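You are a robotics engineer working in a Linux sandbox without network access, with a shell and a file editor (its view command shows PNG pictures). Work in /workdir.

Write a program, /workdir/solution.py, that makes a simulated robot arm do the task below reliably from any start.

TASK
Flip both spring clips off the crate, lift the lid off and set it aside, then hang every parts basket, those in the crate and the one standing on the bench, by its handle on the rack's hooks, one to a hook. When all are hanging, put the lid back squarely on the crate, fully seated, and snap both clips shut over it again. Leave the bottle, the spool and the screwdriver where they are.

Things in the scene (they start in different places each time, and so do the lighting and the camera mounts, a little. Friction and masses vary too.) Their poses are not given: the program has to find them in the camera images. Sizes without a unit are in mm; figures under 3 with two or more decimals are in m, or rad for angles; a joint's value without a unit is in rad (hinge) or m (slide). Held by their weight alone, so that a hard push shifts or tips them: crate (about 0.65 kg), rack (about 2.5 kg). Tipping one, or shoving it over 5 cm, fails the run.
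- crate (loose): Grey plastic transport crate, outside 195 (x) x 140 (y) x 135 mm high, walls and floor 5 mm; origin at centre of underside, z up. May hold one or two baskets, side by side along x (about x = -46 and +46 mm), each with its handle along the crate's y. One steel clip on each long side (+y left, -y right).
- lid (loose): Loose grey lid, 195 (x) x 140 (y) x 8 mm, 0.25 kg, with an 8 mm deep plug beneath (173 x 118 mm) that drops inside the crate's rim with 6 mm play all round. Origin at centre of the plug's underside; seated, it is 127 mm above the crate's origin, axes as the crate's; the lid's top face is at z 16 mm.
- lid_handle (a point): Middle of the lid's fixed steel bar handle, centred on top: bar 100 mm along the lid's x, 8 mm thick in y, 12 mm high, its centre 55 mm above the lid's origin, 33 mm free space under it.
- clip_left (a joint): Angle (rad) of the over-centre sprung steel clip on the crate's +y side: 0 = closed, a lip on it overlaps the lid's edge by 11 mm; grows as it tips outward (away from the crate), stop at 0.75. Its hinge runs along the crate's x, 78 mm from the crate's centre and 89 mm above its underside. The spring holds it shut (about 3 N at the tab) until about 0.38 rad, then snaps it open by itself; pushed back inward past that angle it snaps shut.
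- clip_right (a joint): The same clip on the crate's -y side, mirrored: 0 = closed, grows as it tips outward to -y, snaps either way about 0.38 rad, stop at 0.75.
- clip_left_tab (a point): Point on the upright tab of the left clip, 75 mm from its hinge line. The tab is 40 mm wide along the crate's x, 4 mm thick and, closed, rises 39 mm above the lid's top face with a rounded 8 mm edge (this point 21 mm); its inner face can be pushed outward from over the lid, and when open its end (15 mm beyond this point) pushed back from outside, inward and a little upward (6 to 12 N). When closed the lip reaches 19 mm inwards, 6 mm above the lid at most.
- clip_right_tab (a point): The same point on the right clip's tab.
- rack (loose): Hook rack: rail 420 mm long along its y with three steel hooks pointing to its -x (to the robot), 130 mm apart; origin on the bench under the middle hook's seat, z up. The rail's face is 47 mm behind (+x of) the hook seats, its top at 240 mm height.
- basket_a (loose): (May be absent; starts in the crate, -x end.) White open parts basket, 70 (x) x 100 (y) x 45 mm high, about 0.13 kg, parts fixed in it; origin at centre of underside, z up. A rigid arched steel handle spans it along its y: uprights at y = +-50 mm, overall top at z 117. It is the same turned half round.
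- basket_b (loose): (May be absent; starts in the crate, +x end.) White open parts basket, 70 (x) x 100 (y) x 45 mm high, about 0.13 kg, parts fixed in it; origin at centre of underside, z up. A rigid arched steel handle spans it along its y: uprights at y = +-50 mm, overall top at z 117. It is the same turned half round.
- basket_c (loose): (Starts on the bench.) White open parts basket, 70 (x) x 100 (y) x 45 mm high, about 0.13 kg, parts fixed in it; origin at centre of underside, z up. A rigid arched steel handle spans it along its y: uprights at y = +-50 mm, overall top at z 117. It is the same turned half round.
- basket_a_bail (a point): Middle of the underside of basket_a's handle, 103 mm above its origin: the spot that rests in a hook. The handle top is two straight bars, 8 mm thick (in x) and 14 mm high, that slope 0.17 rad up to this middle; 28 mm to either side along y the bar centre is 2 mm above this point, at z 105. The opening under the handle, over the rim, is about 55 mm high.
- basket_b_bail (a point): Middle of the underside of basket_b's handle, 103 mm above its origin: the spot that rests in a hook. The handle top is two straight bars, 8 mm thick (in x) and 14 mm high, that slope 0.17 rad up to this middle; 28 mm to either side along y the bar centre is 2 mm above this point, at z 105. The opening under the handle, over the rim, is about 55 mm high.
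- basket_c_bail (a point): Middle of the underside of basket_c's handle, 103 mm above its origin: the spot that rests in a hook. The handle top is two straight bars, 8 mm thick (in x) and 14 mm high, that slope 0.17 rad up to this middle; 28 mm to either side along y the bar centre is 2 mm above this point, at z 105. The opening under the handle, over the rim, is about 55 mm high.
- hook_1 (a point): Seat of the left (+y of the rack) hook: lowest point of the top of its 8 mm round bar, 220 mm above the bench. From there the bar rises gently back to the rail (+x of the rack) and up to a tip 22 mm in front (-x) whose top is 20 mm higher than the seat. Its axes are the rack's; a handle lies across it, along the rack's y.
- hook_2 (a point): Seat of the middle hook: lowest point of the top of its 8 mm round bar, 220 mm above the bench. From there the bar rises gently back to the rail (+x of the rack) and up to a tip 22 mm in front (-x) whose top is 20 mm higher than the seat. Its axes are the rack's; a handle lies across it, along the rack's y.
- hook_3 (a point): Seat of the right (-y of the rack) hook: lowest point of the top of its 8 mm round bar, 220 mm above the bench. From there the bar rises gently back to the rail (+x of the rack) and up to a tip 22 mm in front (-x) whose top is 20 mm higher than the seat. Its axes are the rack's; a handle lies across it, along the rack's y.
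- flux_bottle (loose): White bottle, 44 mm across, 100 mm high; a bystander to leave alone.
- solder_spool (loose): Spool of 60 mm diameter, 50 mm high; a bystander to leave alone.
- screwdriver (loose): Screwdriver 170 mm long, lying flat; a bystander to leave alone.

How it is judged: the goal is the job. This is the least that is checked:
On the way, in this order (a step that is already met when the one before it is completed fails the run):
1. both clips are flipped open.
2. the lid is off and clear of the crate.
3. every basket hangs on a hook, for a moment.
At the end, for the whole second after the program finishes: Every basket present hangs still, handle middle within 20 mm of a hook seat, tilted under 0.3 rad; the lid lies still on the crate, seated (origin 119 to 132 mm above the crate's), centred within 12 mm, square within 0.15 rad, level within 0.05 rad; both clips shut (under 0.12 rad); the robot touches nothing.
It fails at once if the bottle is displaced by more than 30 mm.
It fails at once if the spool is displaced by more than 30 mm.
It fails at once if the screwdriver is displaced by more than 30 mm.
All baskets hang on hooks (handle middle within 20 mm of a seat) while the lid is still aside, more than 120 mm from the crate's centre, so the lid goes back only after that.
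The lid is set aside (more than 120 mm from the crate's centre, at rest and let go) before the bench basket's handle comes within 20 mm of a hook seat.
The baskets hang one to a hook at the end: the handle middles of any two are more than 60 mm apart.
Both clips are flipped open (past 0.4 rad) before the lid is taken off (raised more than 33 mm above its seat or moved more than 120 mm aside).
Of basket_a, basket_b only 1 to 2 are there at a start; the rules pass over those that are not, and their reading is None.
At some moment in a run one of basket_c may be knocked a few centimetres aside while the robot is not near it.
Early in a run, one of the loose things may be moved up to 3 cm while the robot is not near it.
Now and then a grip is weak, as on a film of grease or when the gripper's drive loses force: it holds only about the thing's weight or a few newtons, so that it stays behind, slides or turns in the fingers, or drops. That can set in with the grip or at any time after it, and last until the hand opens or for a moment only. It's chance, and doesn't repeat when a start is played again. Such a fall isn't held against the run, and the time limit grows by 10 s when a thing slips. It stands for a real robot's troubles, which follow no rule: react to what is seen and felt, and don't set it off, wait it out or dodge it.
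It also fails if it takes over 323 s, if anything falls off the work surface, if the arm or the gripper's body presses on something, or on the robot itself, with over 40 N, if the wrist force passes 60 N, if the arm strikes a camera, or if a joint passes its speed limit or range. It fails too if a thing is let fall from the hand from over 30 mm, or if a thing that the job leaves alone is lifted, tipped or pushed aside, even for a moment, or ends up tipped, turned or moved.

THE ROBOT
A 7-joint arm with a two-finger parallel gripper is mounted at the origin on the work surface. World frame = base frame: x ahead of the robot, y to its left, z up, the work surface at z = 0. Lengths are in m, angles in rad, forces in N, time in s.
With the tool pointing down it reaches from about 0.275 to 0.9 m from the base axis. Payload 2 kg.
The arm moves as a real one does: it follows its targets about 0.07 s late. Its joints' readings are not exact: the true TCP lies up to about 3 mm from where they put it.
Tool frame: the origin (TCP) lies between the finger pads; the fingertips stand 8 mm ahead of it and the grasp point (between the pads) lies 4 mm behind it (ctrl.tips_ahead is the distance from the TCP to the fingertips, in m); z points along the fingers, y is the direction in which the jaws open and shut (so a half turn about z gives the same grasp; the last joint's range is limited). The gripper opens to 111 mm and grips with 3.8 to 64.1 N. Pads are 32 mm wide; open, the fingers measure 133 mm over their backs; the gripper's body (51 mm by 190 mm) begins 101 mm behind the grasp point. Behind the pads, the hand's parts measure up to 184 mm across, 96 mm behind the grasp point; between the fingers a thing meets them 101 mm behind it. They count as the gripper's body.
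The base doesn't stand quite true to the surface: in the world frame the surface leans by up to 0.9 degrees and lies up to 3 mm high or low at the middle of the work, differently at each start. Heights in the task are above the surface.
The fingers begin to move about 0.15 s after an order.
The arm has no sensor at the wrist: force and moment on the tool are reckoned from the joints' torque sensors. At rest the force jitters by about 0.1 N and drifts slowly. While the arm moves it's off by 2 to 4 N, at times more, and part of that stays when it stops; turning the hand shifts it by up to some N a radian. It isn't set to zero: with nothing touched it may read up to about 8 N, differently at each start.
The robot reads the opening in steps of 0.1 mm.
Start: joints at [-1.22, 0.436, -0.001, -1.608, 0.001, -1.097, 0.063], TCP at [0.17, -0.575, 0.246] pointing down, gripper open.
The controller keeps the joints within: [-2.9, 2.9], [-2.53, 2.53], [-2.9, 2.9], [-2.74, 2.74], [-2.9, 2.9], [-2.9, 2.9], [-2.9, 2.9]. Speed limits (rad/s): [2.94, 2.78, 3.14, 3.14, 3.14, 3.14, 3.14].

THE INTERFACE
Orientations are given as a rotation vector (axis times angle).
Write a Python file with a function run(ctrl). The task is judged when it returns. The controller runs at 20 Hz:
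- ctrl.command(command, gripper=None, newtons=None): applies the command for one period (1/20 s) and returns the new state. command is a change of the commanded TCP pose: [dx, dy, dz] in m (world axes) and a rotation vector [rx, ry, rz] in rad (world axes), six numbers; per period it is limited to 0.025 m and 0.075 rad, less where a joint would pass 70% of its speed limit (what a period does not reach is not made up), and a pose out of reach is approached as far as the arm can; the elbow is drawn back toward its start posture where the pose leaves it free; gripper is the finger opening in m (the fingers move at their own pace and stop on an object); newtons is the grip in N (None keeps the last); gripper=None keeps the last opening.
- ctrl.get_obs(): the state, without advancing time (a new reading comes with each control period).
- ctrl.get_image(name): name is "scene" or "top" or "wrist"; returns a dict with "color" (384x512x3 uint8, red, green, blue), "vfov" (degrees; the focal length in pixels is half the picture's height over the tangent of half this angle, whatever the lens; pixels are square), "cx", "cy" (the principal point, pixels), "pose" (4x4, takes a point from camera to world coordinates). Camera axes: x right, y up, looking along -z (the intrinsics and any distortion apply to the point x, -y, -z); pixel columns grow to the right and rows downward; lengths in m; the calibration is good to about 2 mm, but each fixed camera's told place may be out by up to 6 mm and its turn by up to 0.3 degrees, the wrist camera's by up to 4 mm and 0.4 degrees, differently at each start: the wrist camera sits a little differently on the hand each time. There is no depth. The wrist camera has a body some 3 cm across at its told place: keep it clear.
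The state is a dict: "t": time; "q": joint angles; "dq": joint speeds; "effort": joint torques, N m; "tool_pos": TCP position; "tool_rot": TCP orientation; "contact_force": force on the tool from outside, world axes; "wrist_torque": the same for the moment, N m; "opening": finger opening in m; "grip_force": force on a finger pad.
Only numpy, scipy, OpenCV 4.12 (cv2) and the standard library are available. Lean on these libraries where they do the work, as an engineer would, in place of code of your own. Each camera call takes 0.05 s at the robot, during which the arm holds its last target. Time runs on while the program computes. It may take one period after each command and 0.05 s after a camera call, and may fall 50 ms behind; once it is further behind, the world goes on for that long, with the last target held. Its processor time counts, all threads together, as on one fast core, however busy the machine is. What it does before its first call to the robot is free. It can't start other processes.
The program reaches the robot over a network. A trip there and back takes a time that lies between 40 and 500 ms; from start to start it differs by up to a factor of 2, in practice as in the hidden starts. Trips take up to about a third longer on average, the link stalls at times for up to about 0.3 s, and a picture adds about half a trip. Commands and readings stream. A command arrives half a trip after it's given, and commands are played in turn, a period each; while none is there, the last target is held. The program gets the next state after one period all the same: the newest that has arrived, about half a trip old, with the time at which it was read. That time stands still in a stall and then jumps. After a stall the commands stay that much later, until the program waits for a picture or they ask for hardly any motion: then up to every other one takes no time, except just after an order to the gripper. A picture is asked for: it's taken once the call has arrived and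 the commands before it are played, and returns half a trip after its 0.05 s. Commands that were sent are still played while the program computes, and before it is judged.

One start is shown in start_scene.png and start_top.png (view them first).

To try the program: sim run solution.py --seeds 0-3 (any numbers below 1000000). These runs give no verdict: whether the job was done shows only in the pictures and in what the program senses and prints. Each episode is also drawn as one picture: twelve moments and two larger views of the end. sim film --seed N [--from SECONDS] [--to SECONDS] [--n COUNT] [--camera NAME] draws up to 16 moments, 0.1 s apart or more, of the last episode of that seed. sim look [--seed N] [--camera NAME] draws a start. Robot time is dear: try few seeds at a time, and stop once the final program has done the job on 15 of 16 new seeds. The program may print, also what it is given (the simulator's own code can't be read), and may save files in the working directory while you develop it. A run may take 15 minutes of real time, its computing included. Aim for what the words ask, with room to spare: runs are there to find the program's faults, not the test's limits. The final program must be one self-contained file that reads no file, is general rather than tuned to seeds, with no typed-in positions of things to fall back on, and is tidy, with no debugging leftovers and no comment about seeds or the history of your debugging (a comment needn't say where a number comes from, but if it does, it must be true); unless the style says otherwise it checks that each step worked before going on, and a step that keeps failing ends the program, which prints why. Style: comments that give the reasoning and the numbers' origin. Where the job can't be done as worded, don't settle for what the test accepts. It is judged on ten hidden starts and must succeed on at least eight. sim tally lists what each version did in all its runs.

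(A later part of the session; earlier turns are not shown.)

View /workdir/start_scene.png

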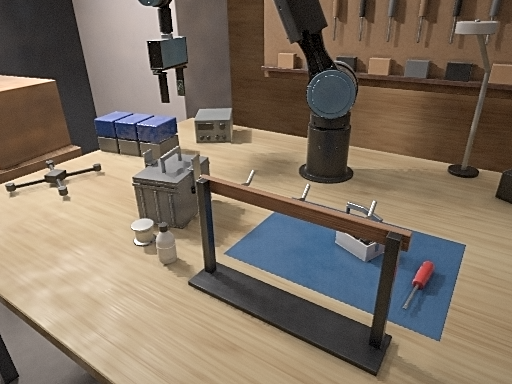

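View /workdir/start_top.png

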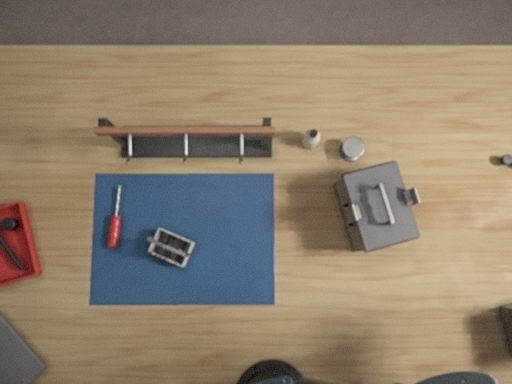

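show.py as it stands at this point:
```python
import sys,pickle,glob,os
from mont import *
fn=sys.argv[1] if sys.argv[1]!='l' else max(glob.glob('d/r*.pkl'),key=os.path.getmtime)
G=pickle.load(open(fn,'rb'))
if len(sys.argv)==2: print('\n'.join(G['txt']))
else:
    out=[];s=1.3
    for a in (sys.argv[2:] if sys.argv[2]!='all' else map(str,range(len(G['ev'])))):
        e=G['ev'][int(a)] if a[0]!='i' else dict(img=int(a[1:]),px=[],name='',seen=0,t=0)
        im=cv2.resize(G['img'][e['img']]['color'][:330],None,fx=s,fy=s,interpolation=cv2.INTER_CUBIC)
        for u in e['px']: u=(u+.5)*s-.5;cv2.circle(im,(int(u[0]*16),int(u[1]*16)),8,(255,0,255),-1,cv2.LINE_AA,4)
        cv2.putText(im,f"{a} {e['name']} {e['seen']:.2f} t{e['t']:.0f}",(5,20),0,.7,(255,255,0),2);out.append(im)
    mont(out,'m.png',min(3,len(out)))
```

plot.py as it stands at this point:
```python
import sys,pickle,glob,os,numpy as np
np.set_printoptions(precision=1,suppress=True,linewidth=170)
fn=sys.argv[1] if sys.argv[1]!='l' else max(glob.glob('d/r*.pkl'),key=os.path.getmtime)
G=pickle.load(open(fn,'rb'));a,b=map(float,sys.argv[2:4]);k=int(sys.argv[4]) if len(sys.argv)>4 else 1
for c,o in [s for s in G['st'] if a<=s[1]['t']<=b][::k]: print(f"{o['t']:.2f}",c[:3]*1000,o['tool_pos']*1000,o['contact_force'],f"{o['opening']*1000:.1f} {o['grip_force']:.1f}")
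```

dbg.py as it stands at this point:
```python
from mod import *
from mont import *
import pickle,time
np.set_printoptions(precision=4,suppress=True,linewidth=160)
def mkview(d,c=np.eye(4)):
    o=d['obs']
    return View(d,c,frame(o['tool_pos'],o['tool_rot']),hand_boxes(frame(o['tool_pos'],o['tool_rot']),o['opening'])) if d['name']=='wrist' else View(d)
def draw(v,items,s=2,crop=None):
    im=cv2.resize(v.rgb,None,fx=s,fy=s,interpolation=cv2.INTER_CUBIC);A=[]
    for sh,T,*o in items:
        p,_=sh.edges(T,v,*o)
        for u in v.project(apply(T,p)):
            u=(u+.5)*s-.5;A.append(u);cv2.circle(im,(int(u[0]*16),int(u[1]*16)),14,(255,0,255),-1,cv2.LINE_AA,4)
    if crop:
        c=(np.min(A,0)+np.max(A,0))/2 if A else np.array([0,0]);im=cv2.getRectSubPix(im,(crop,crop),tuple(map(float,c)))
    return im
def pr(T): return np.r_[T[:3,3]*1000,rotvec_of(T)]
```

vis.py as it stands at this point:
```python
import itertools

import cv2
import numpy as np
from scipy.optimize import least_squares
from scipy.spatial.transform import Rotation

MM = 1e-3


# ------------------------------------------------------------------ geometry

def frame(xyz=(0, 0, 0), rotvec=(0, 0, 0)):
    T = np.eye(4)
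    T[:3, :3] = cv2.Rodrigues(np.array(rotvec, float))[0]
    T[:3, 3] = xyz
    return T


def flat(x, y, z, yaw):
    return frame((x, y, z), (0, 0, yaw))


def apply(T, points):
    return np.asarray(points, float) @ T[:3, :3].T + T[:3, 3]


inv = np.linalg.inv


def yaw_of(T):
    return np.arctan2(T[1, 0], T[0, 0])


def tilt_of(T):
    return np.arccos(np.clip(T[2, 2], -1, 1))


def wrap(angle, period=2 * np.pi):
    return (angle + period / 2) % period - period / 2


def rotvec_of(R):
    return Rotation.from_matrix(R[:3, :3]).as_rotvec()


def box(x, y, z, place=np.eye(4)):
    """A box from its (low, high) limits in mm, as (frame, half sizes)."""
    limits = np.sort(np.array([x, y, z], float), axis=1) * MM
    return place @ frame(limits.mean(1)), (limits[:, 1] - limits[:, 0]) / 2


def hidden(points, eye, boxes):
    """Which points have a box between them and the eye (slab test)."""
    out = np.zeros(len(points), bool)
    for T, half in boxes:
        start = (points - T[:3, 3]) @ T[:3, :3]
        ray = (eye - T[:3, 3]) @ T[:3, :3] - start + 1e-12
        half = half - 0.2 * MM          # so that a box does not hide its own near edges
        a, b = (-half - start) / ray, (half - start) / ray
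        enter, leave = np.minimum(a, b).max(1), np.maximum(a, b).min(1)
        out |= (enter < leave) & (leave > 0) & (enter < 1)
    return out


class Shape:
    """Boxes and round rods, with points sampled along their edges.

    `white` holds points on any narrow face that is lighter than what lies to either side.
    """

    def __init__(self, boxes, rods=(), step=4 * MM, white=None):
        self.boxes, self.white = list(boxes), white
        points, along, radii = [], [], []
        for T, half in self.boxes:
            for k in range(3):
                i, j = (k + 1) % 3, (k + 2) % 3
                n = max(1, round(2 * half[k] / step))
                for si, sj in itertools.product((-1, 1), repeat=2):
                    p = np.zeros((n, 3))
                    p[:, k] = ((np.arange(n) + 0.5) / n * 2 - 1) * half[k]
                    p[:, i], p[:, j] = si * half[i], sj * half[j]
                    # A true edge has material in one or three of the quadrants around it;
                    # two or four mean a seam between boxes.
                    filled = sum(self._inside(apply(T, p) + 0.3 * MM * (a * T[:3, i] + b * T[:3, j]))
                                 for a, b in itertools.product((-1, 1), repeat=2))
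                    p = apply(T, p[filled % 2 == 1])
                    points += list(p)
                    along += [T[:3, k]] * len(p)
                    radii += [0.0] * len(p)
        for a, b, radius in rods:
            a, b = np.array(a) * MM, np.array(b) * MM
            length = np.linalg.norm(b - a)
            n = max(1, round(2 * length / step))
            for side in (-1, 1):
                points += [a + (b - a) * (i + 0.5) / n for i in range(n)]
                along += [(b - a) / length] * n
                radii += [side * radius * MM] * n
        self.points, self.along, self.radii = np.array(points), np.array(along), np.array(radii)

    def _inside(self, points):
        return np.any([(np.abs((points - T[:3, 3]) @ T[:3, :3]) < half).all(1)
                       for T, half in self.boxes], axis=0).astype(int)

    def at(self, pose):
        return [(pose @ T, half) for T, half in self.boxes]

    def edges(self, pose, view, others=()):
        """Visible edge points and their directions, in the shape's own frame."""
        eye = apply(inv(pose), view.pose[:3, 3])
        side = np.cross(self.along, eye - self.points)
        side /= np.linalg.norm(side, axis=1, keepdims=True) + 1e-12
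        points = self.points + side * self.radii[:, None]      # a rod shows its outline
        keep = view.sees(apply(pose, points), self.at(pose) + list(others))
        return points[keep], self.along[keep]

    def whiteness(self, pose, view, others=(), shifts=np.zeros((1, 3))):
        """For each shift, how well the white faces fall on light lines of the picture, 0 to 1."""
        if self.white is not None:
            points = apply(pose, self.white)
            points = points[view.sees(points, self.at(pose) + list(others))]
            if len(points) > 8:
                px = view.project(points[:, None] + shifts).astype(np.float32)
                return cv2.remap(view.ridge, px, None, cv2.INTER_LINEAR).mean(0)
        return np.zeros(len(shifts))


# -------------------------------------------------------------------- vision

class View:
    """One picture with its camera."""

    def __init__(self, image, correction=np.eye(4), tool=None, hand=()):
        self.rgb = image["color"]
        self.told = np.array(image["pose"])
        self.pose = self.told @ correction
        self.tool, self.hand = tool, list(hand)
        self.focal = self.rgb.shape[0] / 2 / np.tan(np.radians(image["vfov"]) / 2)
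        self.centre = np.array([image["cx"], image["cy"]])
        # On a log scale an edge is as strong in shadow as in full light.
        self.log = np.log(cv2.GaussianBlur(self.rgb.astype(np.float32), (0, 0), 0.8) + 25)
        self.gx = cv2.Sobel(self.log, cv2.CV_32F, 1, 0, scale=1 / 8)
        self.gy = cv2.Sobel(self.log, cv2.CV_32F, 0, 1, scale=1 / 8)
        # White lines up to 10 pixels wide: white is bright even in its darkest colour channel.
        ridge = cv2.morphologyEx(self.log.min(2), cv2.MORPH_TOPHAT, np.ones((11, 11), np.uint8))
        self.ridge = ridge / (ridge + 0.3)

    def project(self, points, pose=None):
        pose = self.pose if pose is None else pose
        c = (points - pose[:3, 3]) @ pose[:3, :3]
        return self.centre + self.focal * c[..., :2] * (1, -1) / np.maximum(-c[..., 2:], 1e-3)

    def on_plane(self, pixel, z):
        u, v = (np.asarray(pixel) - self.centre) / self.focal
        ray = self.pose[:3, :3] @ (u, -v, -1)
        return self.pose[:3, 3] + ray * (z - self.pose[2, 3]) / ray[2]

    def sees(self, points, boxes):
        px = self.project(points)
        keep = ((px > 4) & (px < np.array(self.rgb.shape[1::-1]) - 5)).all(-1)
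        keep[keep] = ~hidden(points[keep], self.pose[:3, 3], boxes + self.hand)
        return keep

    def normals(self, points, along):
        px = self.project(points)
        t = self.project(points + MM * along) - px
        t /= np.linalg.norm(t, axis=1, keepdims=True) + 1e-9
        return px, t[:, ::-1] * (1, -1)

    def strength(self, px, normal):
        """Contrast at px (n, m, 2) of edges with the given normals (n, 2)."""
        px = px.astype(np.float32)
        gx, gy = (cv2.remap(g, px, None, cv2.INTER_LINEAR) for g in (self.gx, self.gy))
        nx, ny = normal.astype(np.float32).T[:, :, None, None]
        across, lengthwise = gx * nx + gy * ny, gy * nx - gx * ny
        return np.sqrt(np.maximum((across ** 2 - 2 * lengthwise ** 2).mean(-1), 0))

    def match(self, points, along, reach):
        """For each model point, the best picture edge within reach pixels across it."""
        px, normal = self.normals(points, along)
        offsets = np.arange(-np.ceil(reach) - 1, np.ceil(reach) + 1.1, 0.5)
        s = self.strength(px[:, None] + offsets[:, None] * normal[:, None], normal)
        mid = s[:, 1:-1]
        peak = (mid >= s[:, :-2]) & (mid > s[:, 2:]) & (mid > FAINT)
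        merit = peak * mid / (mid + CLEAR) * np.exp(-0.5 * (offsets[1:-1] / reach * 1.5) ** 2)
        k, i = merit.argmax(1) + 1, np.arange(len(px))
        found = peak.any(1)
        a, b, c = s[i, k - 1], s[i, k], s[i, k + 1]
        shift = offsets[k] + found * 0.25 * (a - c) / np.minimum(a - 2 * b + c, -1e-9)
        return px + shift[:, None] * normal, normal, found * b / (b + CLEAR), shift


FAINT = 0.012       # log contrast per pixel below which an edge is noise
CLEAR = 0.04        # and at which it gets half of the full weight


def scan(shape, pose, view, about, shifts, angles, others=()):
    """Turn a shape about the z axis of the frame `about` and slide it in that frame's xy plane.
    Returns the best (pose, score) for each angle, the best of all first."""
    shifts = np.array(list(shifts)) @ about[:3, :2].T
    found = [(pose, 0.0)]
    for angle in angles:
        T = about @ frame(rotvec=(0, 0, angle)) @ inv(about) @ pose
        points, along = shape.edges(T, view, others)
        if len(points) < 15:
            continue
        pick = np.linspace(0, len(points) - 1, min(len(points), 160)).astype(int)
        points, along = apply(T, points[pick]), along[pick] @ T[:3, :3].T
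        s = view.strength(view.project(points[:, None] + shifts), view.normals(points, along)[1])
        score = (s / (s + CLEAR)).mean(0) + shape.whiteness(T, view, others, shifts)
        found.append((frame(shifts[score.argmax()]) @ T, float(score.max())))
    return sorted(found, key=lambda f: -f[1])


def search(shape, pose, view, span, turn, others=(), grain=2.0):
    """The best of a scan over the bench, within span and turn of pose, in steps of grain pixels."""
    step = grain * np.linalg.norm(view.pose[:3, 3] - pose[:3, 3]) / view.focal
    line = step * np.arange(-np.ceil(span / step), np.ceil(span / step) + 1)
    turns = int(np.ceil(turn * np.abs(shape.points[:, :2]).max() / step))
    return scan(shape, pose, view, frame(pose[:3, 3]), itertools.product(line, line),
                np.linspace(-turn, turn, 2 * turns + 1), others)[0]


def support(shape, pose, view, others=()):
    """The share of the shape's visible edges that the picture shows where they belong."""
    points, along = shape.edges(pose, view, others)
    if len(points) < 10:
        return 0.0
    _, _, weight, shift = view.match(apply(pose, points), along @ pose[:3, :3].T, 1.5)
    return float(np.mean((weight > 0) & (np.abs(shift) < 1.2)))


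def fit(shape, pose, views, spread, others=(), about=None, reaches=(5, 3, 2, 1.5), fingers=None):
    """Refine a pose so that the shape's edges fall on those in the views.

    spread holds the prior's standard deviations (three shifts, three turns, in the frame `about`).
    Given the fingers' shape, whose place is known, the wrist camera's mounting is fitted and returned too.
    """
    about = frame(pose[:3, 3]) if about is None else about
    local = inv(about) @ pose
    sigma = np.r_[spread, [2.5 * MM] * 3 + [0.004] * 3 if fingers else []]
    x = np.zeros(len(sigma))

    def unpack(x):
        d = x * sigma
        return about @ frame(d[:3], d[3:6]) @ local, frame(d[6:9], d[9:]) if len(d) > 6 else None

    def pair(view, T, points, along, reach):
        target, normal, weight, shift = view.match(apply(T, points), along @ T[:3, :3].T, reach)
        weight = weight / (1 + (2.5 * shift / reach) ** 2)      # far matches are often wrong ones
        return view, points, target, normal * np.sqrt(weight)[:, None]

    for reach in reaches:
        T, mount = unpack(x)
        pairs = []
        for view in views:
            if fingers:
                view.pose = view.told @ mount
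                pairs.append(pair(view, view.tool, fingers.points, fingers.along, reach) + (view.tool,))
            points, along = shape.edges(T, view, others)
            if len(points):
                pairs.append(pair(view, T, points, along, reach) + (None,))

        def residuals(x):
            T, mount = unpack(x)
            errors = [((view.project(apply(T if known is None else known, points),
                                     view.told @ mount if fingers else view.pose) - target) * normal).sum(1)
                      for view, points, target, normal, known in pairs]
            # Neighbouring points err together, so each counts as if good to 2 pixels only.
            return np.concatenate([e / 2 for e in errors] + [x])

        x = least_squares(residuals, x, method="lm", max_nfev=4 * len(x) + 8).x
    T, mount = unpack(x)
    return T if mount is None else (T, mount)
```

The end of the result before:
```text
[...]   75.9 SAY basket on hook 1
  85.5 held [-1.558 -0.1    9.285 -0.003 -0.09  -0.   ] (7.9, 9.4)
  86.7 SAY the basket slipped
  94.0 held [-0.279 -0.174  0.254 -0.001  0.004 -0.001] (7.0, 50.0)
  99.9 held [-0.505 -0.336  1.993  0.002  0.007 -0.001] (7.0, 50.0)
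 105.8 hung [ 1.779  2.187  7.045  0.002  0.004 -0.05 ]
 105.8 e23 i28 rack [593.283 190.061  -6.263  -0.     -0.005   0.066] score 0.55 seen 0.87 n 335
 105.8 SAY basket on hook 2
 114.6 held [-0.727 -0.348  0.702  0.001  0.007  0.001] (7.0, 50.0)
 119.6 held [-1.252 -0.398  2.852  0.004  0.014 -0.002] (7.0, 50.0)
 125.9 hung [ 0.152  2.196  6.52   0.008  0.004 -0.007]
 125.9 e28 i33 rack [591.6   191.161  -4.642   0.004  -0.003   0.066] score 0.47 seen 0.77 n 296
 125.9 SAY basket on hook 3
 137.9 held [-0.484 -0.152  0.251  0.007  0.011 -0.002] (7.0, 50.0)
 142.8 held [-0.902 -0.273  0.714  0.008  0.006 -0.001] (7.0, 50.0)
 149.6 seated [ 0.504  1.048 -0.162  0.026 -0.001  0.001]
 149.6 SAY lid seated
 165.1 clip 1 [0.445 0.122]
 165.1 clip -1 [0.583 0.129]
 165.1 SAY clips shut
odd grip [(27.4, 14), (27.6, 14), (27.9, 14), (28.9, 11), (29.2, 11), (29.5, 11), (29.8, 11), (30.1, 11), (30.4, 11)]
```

```bash
cd /workdir; python3 show.py d/r2207537.pkl | head -8; cat > td.py <<'E'
import sys,pickle,glob,os,numpy as np
np.set_printoptions(precision=1,suppress=True,linewidth=220)
for fn in sorted(glob.glob('d/r*.pkl'),key=os.path.getmtime)[-int(sys.argv[1]):]:
    G=pickle.load(open(fn,'rb'));S=G['st'];print(fn);i=0
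    creep=[abs(c[2]+.0004)<1e-6 for c,o in S]
    while i<len(S)-5:
        if all(creep[i:i+4]):
            j=i
            while creep[j]: j+=1
            F=np.array([o['contact_force'][2] for c,o in S[i:j+14]]);F-=np.median(F[:12])
            print('  t%.1f z0 %.1f n %d  grip %.0f'%(S[i][1]['t'],S[i][1]['tool_pos'][2]*1e3,j-i,S[j][1]['grip_force']),'early',F[:j-i-10:3].round(1) if len(sys.argv)>2 else '',F[j-i-10:]);i=j
        i+=1
E
python3 td.py 4; python3 plot.py d/r2207685.pkl 87 91.5 3; python3 show.py d/r2207537.pkl 0 1 2;cp m.png m2.png; python3 show.py d/r2208137.pkl 11 14 15 16 22 27
```

View /workdir/m2.png

View /workdir/m.png

```text
   0.0 survey 0.42016249895095825 0.5762995481491089 1.1883103847503662
   6.9 white [0.]
   6.9 e0 i1 crate [ 490.492 -219.8     -4.872    0.005    0.001   -0.096] score 0.40 seen 0.68 n 612
  10.4 white [0.]
  10.4 e1 i2 crate [ 493.588 -223.129   -7.093    0.01     0.002   -0.112] score 0.47 seen 0.74 n 596
  10.4 mount [ 2.164  1.488 -1.484 -0.013  0.007  0.016] [ 489.493 -222.26    -8.413    0.007    0.009   -0.097]
  23.7 white [0.]
  23.7 e2 i5 crate [ 490.026 -221.158   -8.384    0.009    0.006   -0.093] score 0.52 seen 0.83 n 607
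d/r2207537.pkl
  t35.1 z0 39.9 n 47  grip 10 early  [ 0.2  0.4  0.5  1.3  2.   2.   2.   2.   2.   8.1  9.   8.8  8.8 12.9 17.5 18.7 18.8 18.2 27.4 29.6 30.   0.8  1.8  2.4]
  t64.2 z0 207.6 n 28  grip 10 early  [1.  1.1 1.2 1.1 1.1 1.9 2.8 3.1 4.3 5.3 6.5 6.4 6.6 6.4 6.5 6.2 7.4 7.2 7.2 2.1 2.3 2.4 2.4 2.2]
  t84.5 z0 209.1 n 29  grip 10 early  [0.3 0.4 0.4 0.6 0.6 0.4 0.5 0.5 0.6 1.  1.3 2.  2.8 4.1 4.  4.  6.  6.4 6.1 1.9 1.9 1.5 1.8 1.8]
  t107.6 z0 167.3 n 43  grip 10 early  [ 0.   1.2  1.6  1.9  1.9  1.9  2.2  2.3  3.1 16.1 18.  18.3 18.5 17.9 18.2 18.2 18.2 24.8 28.3 26.8 25.8  1.4  2.5  2.1]
d/r2207554.pkl
  t33.8 z0 50.7 n 37  grip 10 early  [ 0.4  0.3  0.5  0.5  0.6  0.2  0.3  0.3  2.3 12.1 13.7 14.3 17.3 17.  17.  17.1 17.4 21.9 27.  27.   2.6  2.6  2.9  2.3]
  t61.5 z0 210.4 n 23  grip 10 early  [0.  0.2 0.2 0.3 0.6 1.  1.9 2.6 3.4 4.2 5.4 5.8 6.2 6.3 6.  6.6 7.  4.5 2.5 2.4 2.4 2.4 2.6 2.5]
  t81.9 z0 212.1 n 29  grip 10 early  [-0.6 -0.6 -0.3  0.2  0.7  1.5  2.3  3.   3.6  4.1  4.3  4.2  4.3  4.7  4.7  5.7  5.7  5.1  1.  -0.1 -0.2  0.  -0.1 -0.1]
  t104.0 z0 178.7 n 37  grip 10 early  [ 0.2  0.3  0.2  0.3  0.5  0.5  0.8  0.6  1.7  8.8 15.7 15.1 17.3 17.4 19.  18.4 17.8  6.8  4.1  3.7  3.4  3.3  3.4  3.4]
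d/r2207685.pkl
  t35.0 z0 42.0 n 41  grip 10 early  [ 1.1  1.7  2.6  3.   2.8  2.7  2.8  2.8  2.9 14.2 16.8 17.5 19.  18.5 18.3 21.9 23.  23.4  9.2  5.   4.2  4.   3.9  3.8]
  t64.0 z0 211.6 n 29  grip 10 early  [0.7 0.8 0.9 1.  0.9 0.9 0.9 0.8 0.6 0.2 0.5 0.4 2.4 4.2 5.6 6.1 6.5 7.4 2.3 2.  2.2 2.2 2.3 2.2]
  t78.1 z0 99.8 n 7  grip 10 early  [-4.6 -4.4 -4.4]
  t94.0 z0 218.7 n 29  grip 10 early  [0.3 0.3 0.4 0.5 0.4 0.4 0.7 0.5 0.4 0.5 0.7 0.4 0.6 0.5 0.4 0.5 0.7 0.8 0.8 1.7 1.8 1.6 1.7 1.9]
  t116.7 z0 170.5 n 40  grip 10 early  [ 0.4  0.4  0.6  0.6  2.   2.1  2.   2.3  2.4 10.4 18.2 18.8 18.8 18.4 18.1 18.3 27.6 28.5 26.1  2.9  2.9  3.2  3.1  3.1]
d/r2208137.pkl
  t28.6 z0 172.7 n 37  grip 11 early  [ 0.8  0.7  0.5  0.5  0.6  0.5  0.7  0.6  0.9  2.7  3.7  3.9 16.7 18.2 17.8 17.8 17.8 17.8 17.8  3.7  3.6  3.5  3.6  3.6]
  t44.6 z0 42.5 n 44  grip 10 early  [ 0.2  0.4  0.4  0.8  1.9  2.2  2.   2.6  3.7  9.6 18.4 18.2 18.7 18.3 18.3 31.  30.9 31.1  3.3  3.7  3.3  3.3  3.5  3.5]
  t72.6 z0 205.1 n 14  grip 10 early  [-0.   0.  -0.2 -0.2  0.2  0.3  0.1  1.5  3.4  4.6  5.3  5.5  5.6  5.1  5.2  6.2  6.   3.2  1.1  0.7  0.6  0.8  1.   0.9]
  t86.4 z0 99.6 n 6  grip 10 early  [-5.7 -5.7 -5.7 -5.6]
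  t102.4 z0 207.1 n 17  grip 10 early  [ 0.2  0.2  0.1 -0.   0.  -0.4  1.3  1.8  3.2  4.1  4.3  4.5  4.5  4.5  5.   5.   4.8  4.8  1.3  0.8  1.2  0.9  1.   0.9]
  t122.2 z0 208.0 n 24  grip 10 early  [0.4 0.2 0.1 0.2 0.2 1.  1.8 2.5 3.4 5.  5.1 5.3 5.8 5.5 6.5 7.3 6.7 6.4 1.8 1.7 1.6 1.5 1.4 1.4]
  t144.8 z0 171.1 n 41  grip 10 early  [ 1.1  1.   0.7  1.   1.9  2.6  3.4  3.8  3.9 15.8 19.4 19.4 19.2 18.8 18.9 19.  29.2 29.2 27.2  3.6  3.6  3.8  4.   3.9]
87.01 [0.  0.  4.4] [ 498.8 -302.4   98.7] [-0.4 -1.  -0.2] 7.0 50.0
87.16 [0. 0. 8.] [ 497.1 -301.6  101.9] [-0.5 -1.5 -0.9] 7.0 50.0
87.30 [ 0.   0.  10.4] [ 497.7 -302.   117.1] [-0.4 -2.6 -2.1] 7.0 50.0
87.43 [ 0.   0.  11.1] [ 498.5 -302.3  140.6] [-0.6 -2.2 -2.5] 7.0 50.0
87.60 [0.  0.  9.8] [ 498.6 -302.4  176.3] [-1.1 -2.2 -1.4] 7.2 50.0
87.76 [0.  0.  6.9] [ 498.6 -302.6  211.7] [ 0.2 -1.  -1.3] 7.3 50.0
87.89 [0.  0.  3.3] [ 498.9 -302.9  237.6] [-0.5 -2.3 -1.2] 7.3 50.0
88.04 [0.  0.  0.5] [ 499.1 -302.7  257.3] [-0.8 -0.3 -1.4] 7.3 50.0
88.21 [0.  0.2 0. ] [ 498.8 -302.4  264.5] [-0.6 -0.6 -1.4] 7.3 50.0
88.35 [0.1 1.6 0. ] [ 498.6 -302.4  265. ] [-0.4 -0.4 -2. ] 7.3 50.0
88.51 [0.3 3.7 0. ] [ 498.7 -302.1  264.9] [-0.3 -0.5 -1.6] 7.3 50.0
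88.66 [0.5 6.3 0. ] [ 498.6 -300.6  264.8] [-0.4 -1.5 -1.6] 7.3 50.0
88.81 [0.7 8.9 0. ] [ 499.  -292.8  264.7] [-0.8 -2.6 -1.9] 7.3 50.0
88.96 [ 0.9 11.1  0. ] [ 500.7 -276.7  265. ] [-0.3 -2.5 -1. ] 7.3 50.0
89.12 [ 1.1 12.8  0. ] [ 502.9 -251.7  265.2] [-0.7 -2.1 -2.2] 7.3 50.0
89.26 [ 1.1 13.7  0. ] [ 505.3 -222.8  265.3] [-1.  -3.1 -1.6] 7.3 50.0
89.40 [ 1.2 13.9  0. ] [ 508.1 -188.6  265.5] [-0.8 -3.2 -1. ] 7.3 50.0
89.56 [ 1.1 13.2  0. ] [ 511.6 -146.1  265.7] [-0.5 -2.2 -0.4] 7.3 50.0
89.72 [ 1.  11.7  0. ] [ 515.3 -101.8  265.8] [-1.1 -0.9 -0.8] 7.3 50.0
89.86 [0.8 9.7 0. ] [518.5 -63.  265.9] [ 0.2 -2.3 -0.4] 7.3 50.0
90.01 [0.6 7.2 0. ] [521.6 -25.2 265.9] [-1.3 -1.3 -0.9] 7.3 50.0
90.16 [0.4 4.6 0. ] [523.6   7.1 266. ] [-0.9 -1.8 -1.1] 7.3 50.0
90.30 [0.2 2.2 0. ] [525.6  31.1 266.3] [-1.8 -2.   0.1] 7.3 50.0
90.45 [0.  0.5 0. ] [526.6  48.4 265.8] [-2.1 -1.9 -1. ] 7.3 50.0
90.61 [ 0.   0.  -0.2] [527.9  58.3 265.1] [-1.8 -3.4 -1.4] 7.3 50.1
90.76 [ 0.  -0.  -3.8] [528.6  61.3 264.8] [-2.3 -3.6 -2.3] 7.3 50.1
90.91 [ 0.   0.  -4.8] [528.6  61.3 264.8] [-2.3 -2.8 -2.5] 7.3 50.1
91.05 [ 0.   0.  -1.2] [530.6  61.5 261.4] [-1.6 -2.1 -0.2] 7.3 50.0
91.21 [0. 0. 0.] [530.6  61.8 245.5] [-0.5 -2.3 -0.7] 7.3 50.0
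91.36 [0. 0. 0.] [528.8  61.6 234. ] [-1.1 -2.5 -1.6] 7.3 50.0
```

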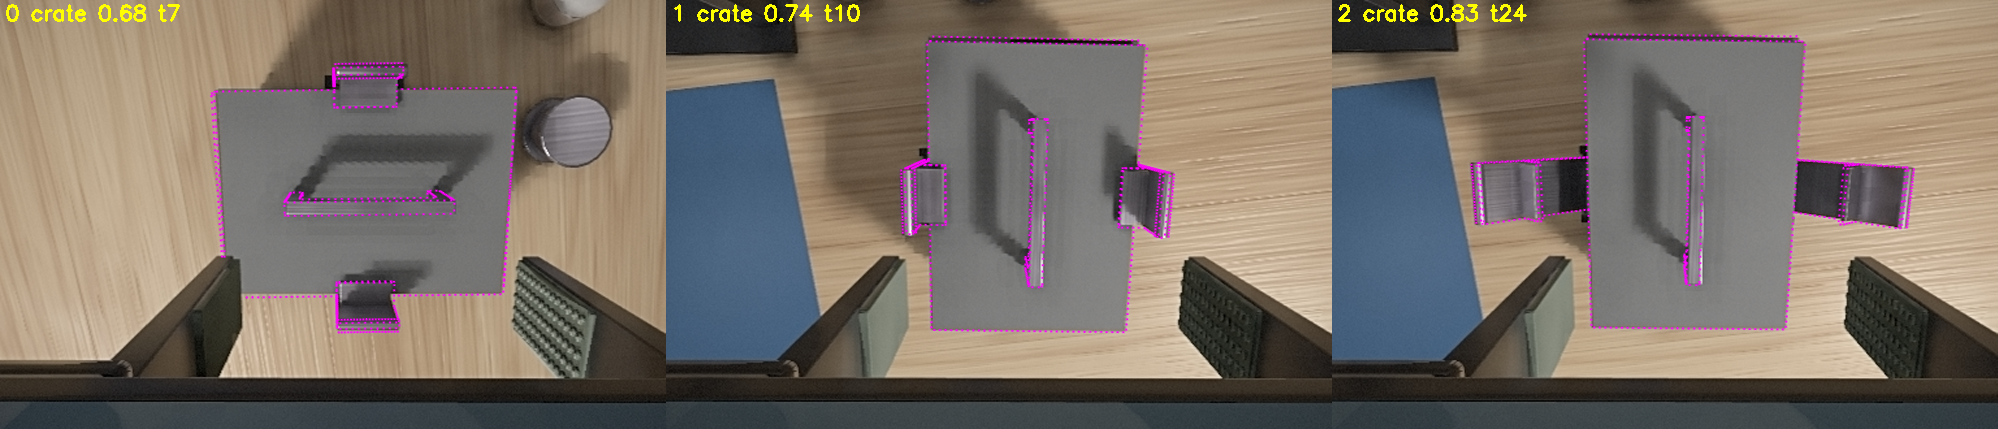

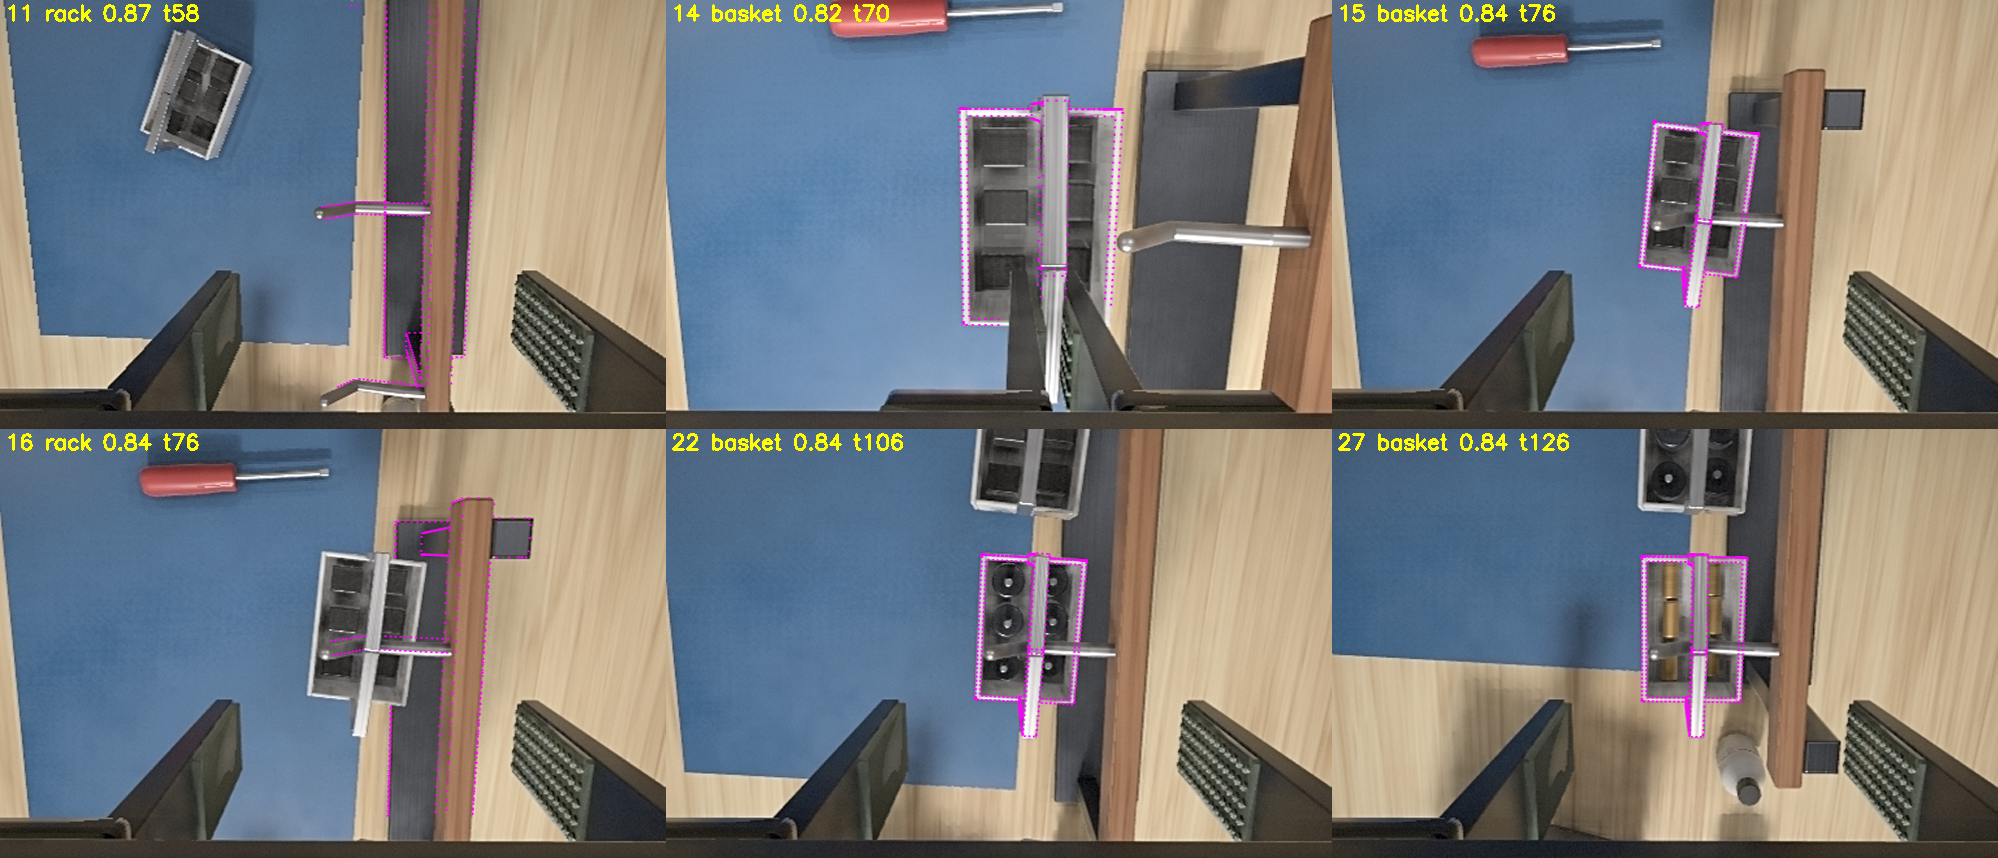

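```bash
cd /workdir; cat > t7.py <<'E'
from dbg import *
import glob
ST=[0.01, 0.01, 0.004, 0.008, 0.008, 0.05];C=crate_shape((0,0),True);F=open_fingers();out=[]
for fn in sorted(glob.glob('d/r*.pkl')):
    G=pickle.load(open(fn,'rb'));I=G['img'];E=G['ev'];print(fn,pr(inv(mkview(I[1]).tool)@I[1]['pose']))
    for re in[(14,10,7,5,3,2,1.5),(8,5,3,2,1.5),(10,10,7,7,5,5,3,3,2,2,1.5,1.5)]:
        V=[mkview(I[1]),mkview(I[2])]
        T,M=fit(C,E[1]['T'],V,ST,fingers=F,reaches=re)
        sh=[v.match(apply(v.tool,F.points),F.along@v.tool[:3,:3].T,1.5) for v in V]
        print('  ',pr(T),pr(M),[round(support(C,T,v),2) for v in V],[round(float(np.mean((s[2]>0)&(abs(s[3])<1))),2) for s in sh])
    v=V[1];v.hand=[];out.append(draw(v,[(F,v.tool)],3)[560:940])
mont(out,'m.png',1)
E
sed -i 's/^        return np.any(\[(np.abs((points - T/        return np.any([(np.abs((points - T/' vis.py; python3 t7.py
```

View /workdir/m.png

```text
d/r2203269.pkl [  69.7689  -16.376  -188.2979    2.1038    2.1023    0.2355]
   [ 473.2387 -210.7147    0.3161    0.0055    0.0109    0.2665] [ 2.4885  1.0436  0.303   0.0019 -0.003  -0.0017] [0.77, 0.84] [0.95, 0.91]
   [ 471.005  -209.8811   -3.0939    0.0048    0.0151    0.2722] [ 2.4149  2.359  -2.8694 -0.004   0.0003  0.0043] [0.46, 0.84] [0.75, 0.85]
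   [ 473.2987 -210.663     0.2092    0.0056    0.0108    0.2661] [ 2.5     1.0215  0.3121  0.002  -0.0029 -0.0017] [0.78, 0.85] [0.95, 0.91]
d/r2207537.pkl [  69.6072  -16.388  -188.3497    2.1035    2.1026    0.2355]
   [ 489.3592 -221.5397   -8.4477    0.0119    0.0102   -0.0969] [ 2.1692  1.4786 -1.446  -0.0127  0.0073  0.0163] [0.74, 0.71] [0.72, 0.64]
   [ 489.8166 -220.5661   -9.5086    0.0215    0.0104   -0.0998] [ 2.3129  1.3907 -1.8695 -0.0112  0.0072  0.0146] [0.7, 0.74] [0.75, 0.66]
   [ 489.7533 -222.0363   -9.9507    0.0081    0.0092   -0.1002] [ 2.819   1.7803 -2.8327 -0.012   0.0084  0.0122] [0.75, 0.75] [0.7, 0.66]
d/r2207554.pkl [  69.6933  -16.3447 -188.3261    2.1038    2.1024    0.2354]
   [ 499.4287 -240.8007    2.2756    0.007     0.0063   -0.2173] [-0.0015 -2.496   3.4743  0.0029 -0.0015 -0.003 ] [0.8, 0.75] [0.97, 0.98]
   [ 499.4464 -240.7717    2.2459    0.0072    0.0064   -0.2173] [-0.0164 -2.5075  3.4723  0.0029 -0.0016 -0.003 ] [0.8, 0.75] [0.97, 0.98]
   [ 499.4331 -240.7483    2.1961    0.0073    0.0064   -0.2171] [-0.017  -2.4936  3.4575  0.0029 -0.0016 -0.003 ] [0.8, 0.76] [0.97, 0.97]
d/r2207685.pkl [  69.6873  -16.4138 -188.3238    2.1035    2.1025    0.2355]
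   [ 447.2607 -260.6557   -6.0212    0.0132   -0.0137    0.0631] [-0.2213 -0.294  -1.2775  0.0011 -0.0029 -0.0002] [0.83, 0.71] [0.93, 0.96]
   [ 447.2327 -260.6099   -6.027     0.0134   -0.0135    0.0629] [-0.2147 -0.291  -1.2822  0.001  -0.0029 -0.0002] [0.82, 0.71] [0.93, 0.96]
   [ 447.21   -260.5294   -6.2789    0.0136   -0.0123    0.0625] [-0.2111 -0.3461 -1.2555  0.0014 -0.0029 -0.0002] [0.82, 0.73] [0.92, 0.96]
d/r2208137.pkl [  69.6718  -16.3613 -188.3323    2.1037    2.1025    0.2355]
   [ 458.5148 -256.7084   -5.2703    0.0172   -0.0051   -0.212 ] [-0.1779  2.3897  1.8405 -0.0005  0.0015  0.0035] [0.82, 0.73] [0.97, 0.97]
   [ 458.4645 -256.6609   -5.1011    0.0171   -0.0052   -0.2122] [-0.1781  2.4375  1.8201 -0.0008  0.0016  0.0036] [0.81, 0.74] [0.97, 0.97]
   [ 458.5036 -256.734    -5.4965    0.0171   -0.0046   -0.2122] [-0.1314  2.3596  1.8735 -0.0003  0.0018  0.0036] [0.82, 0.72] [0.97, 0.97]
```

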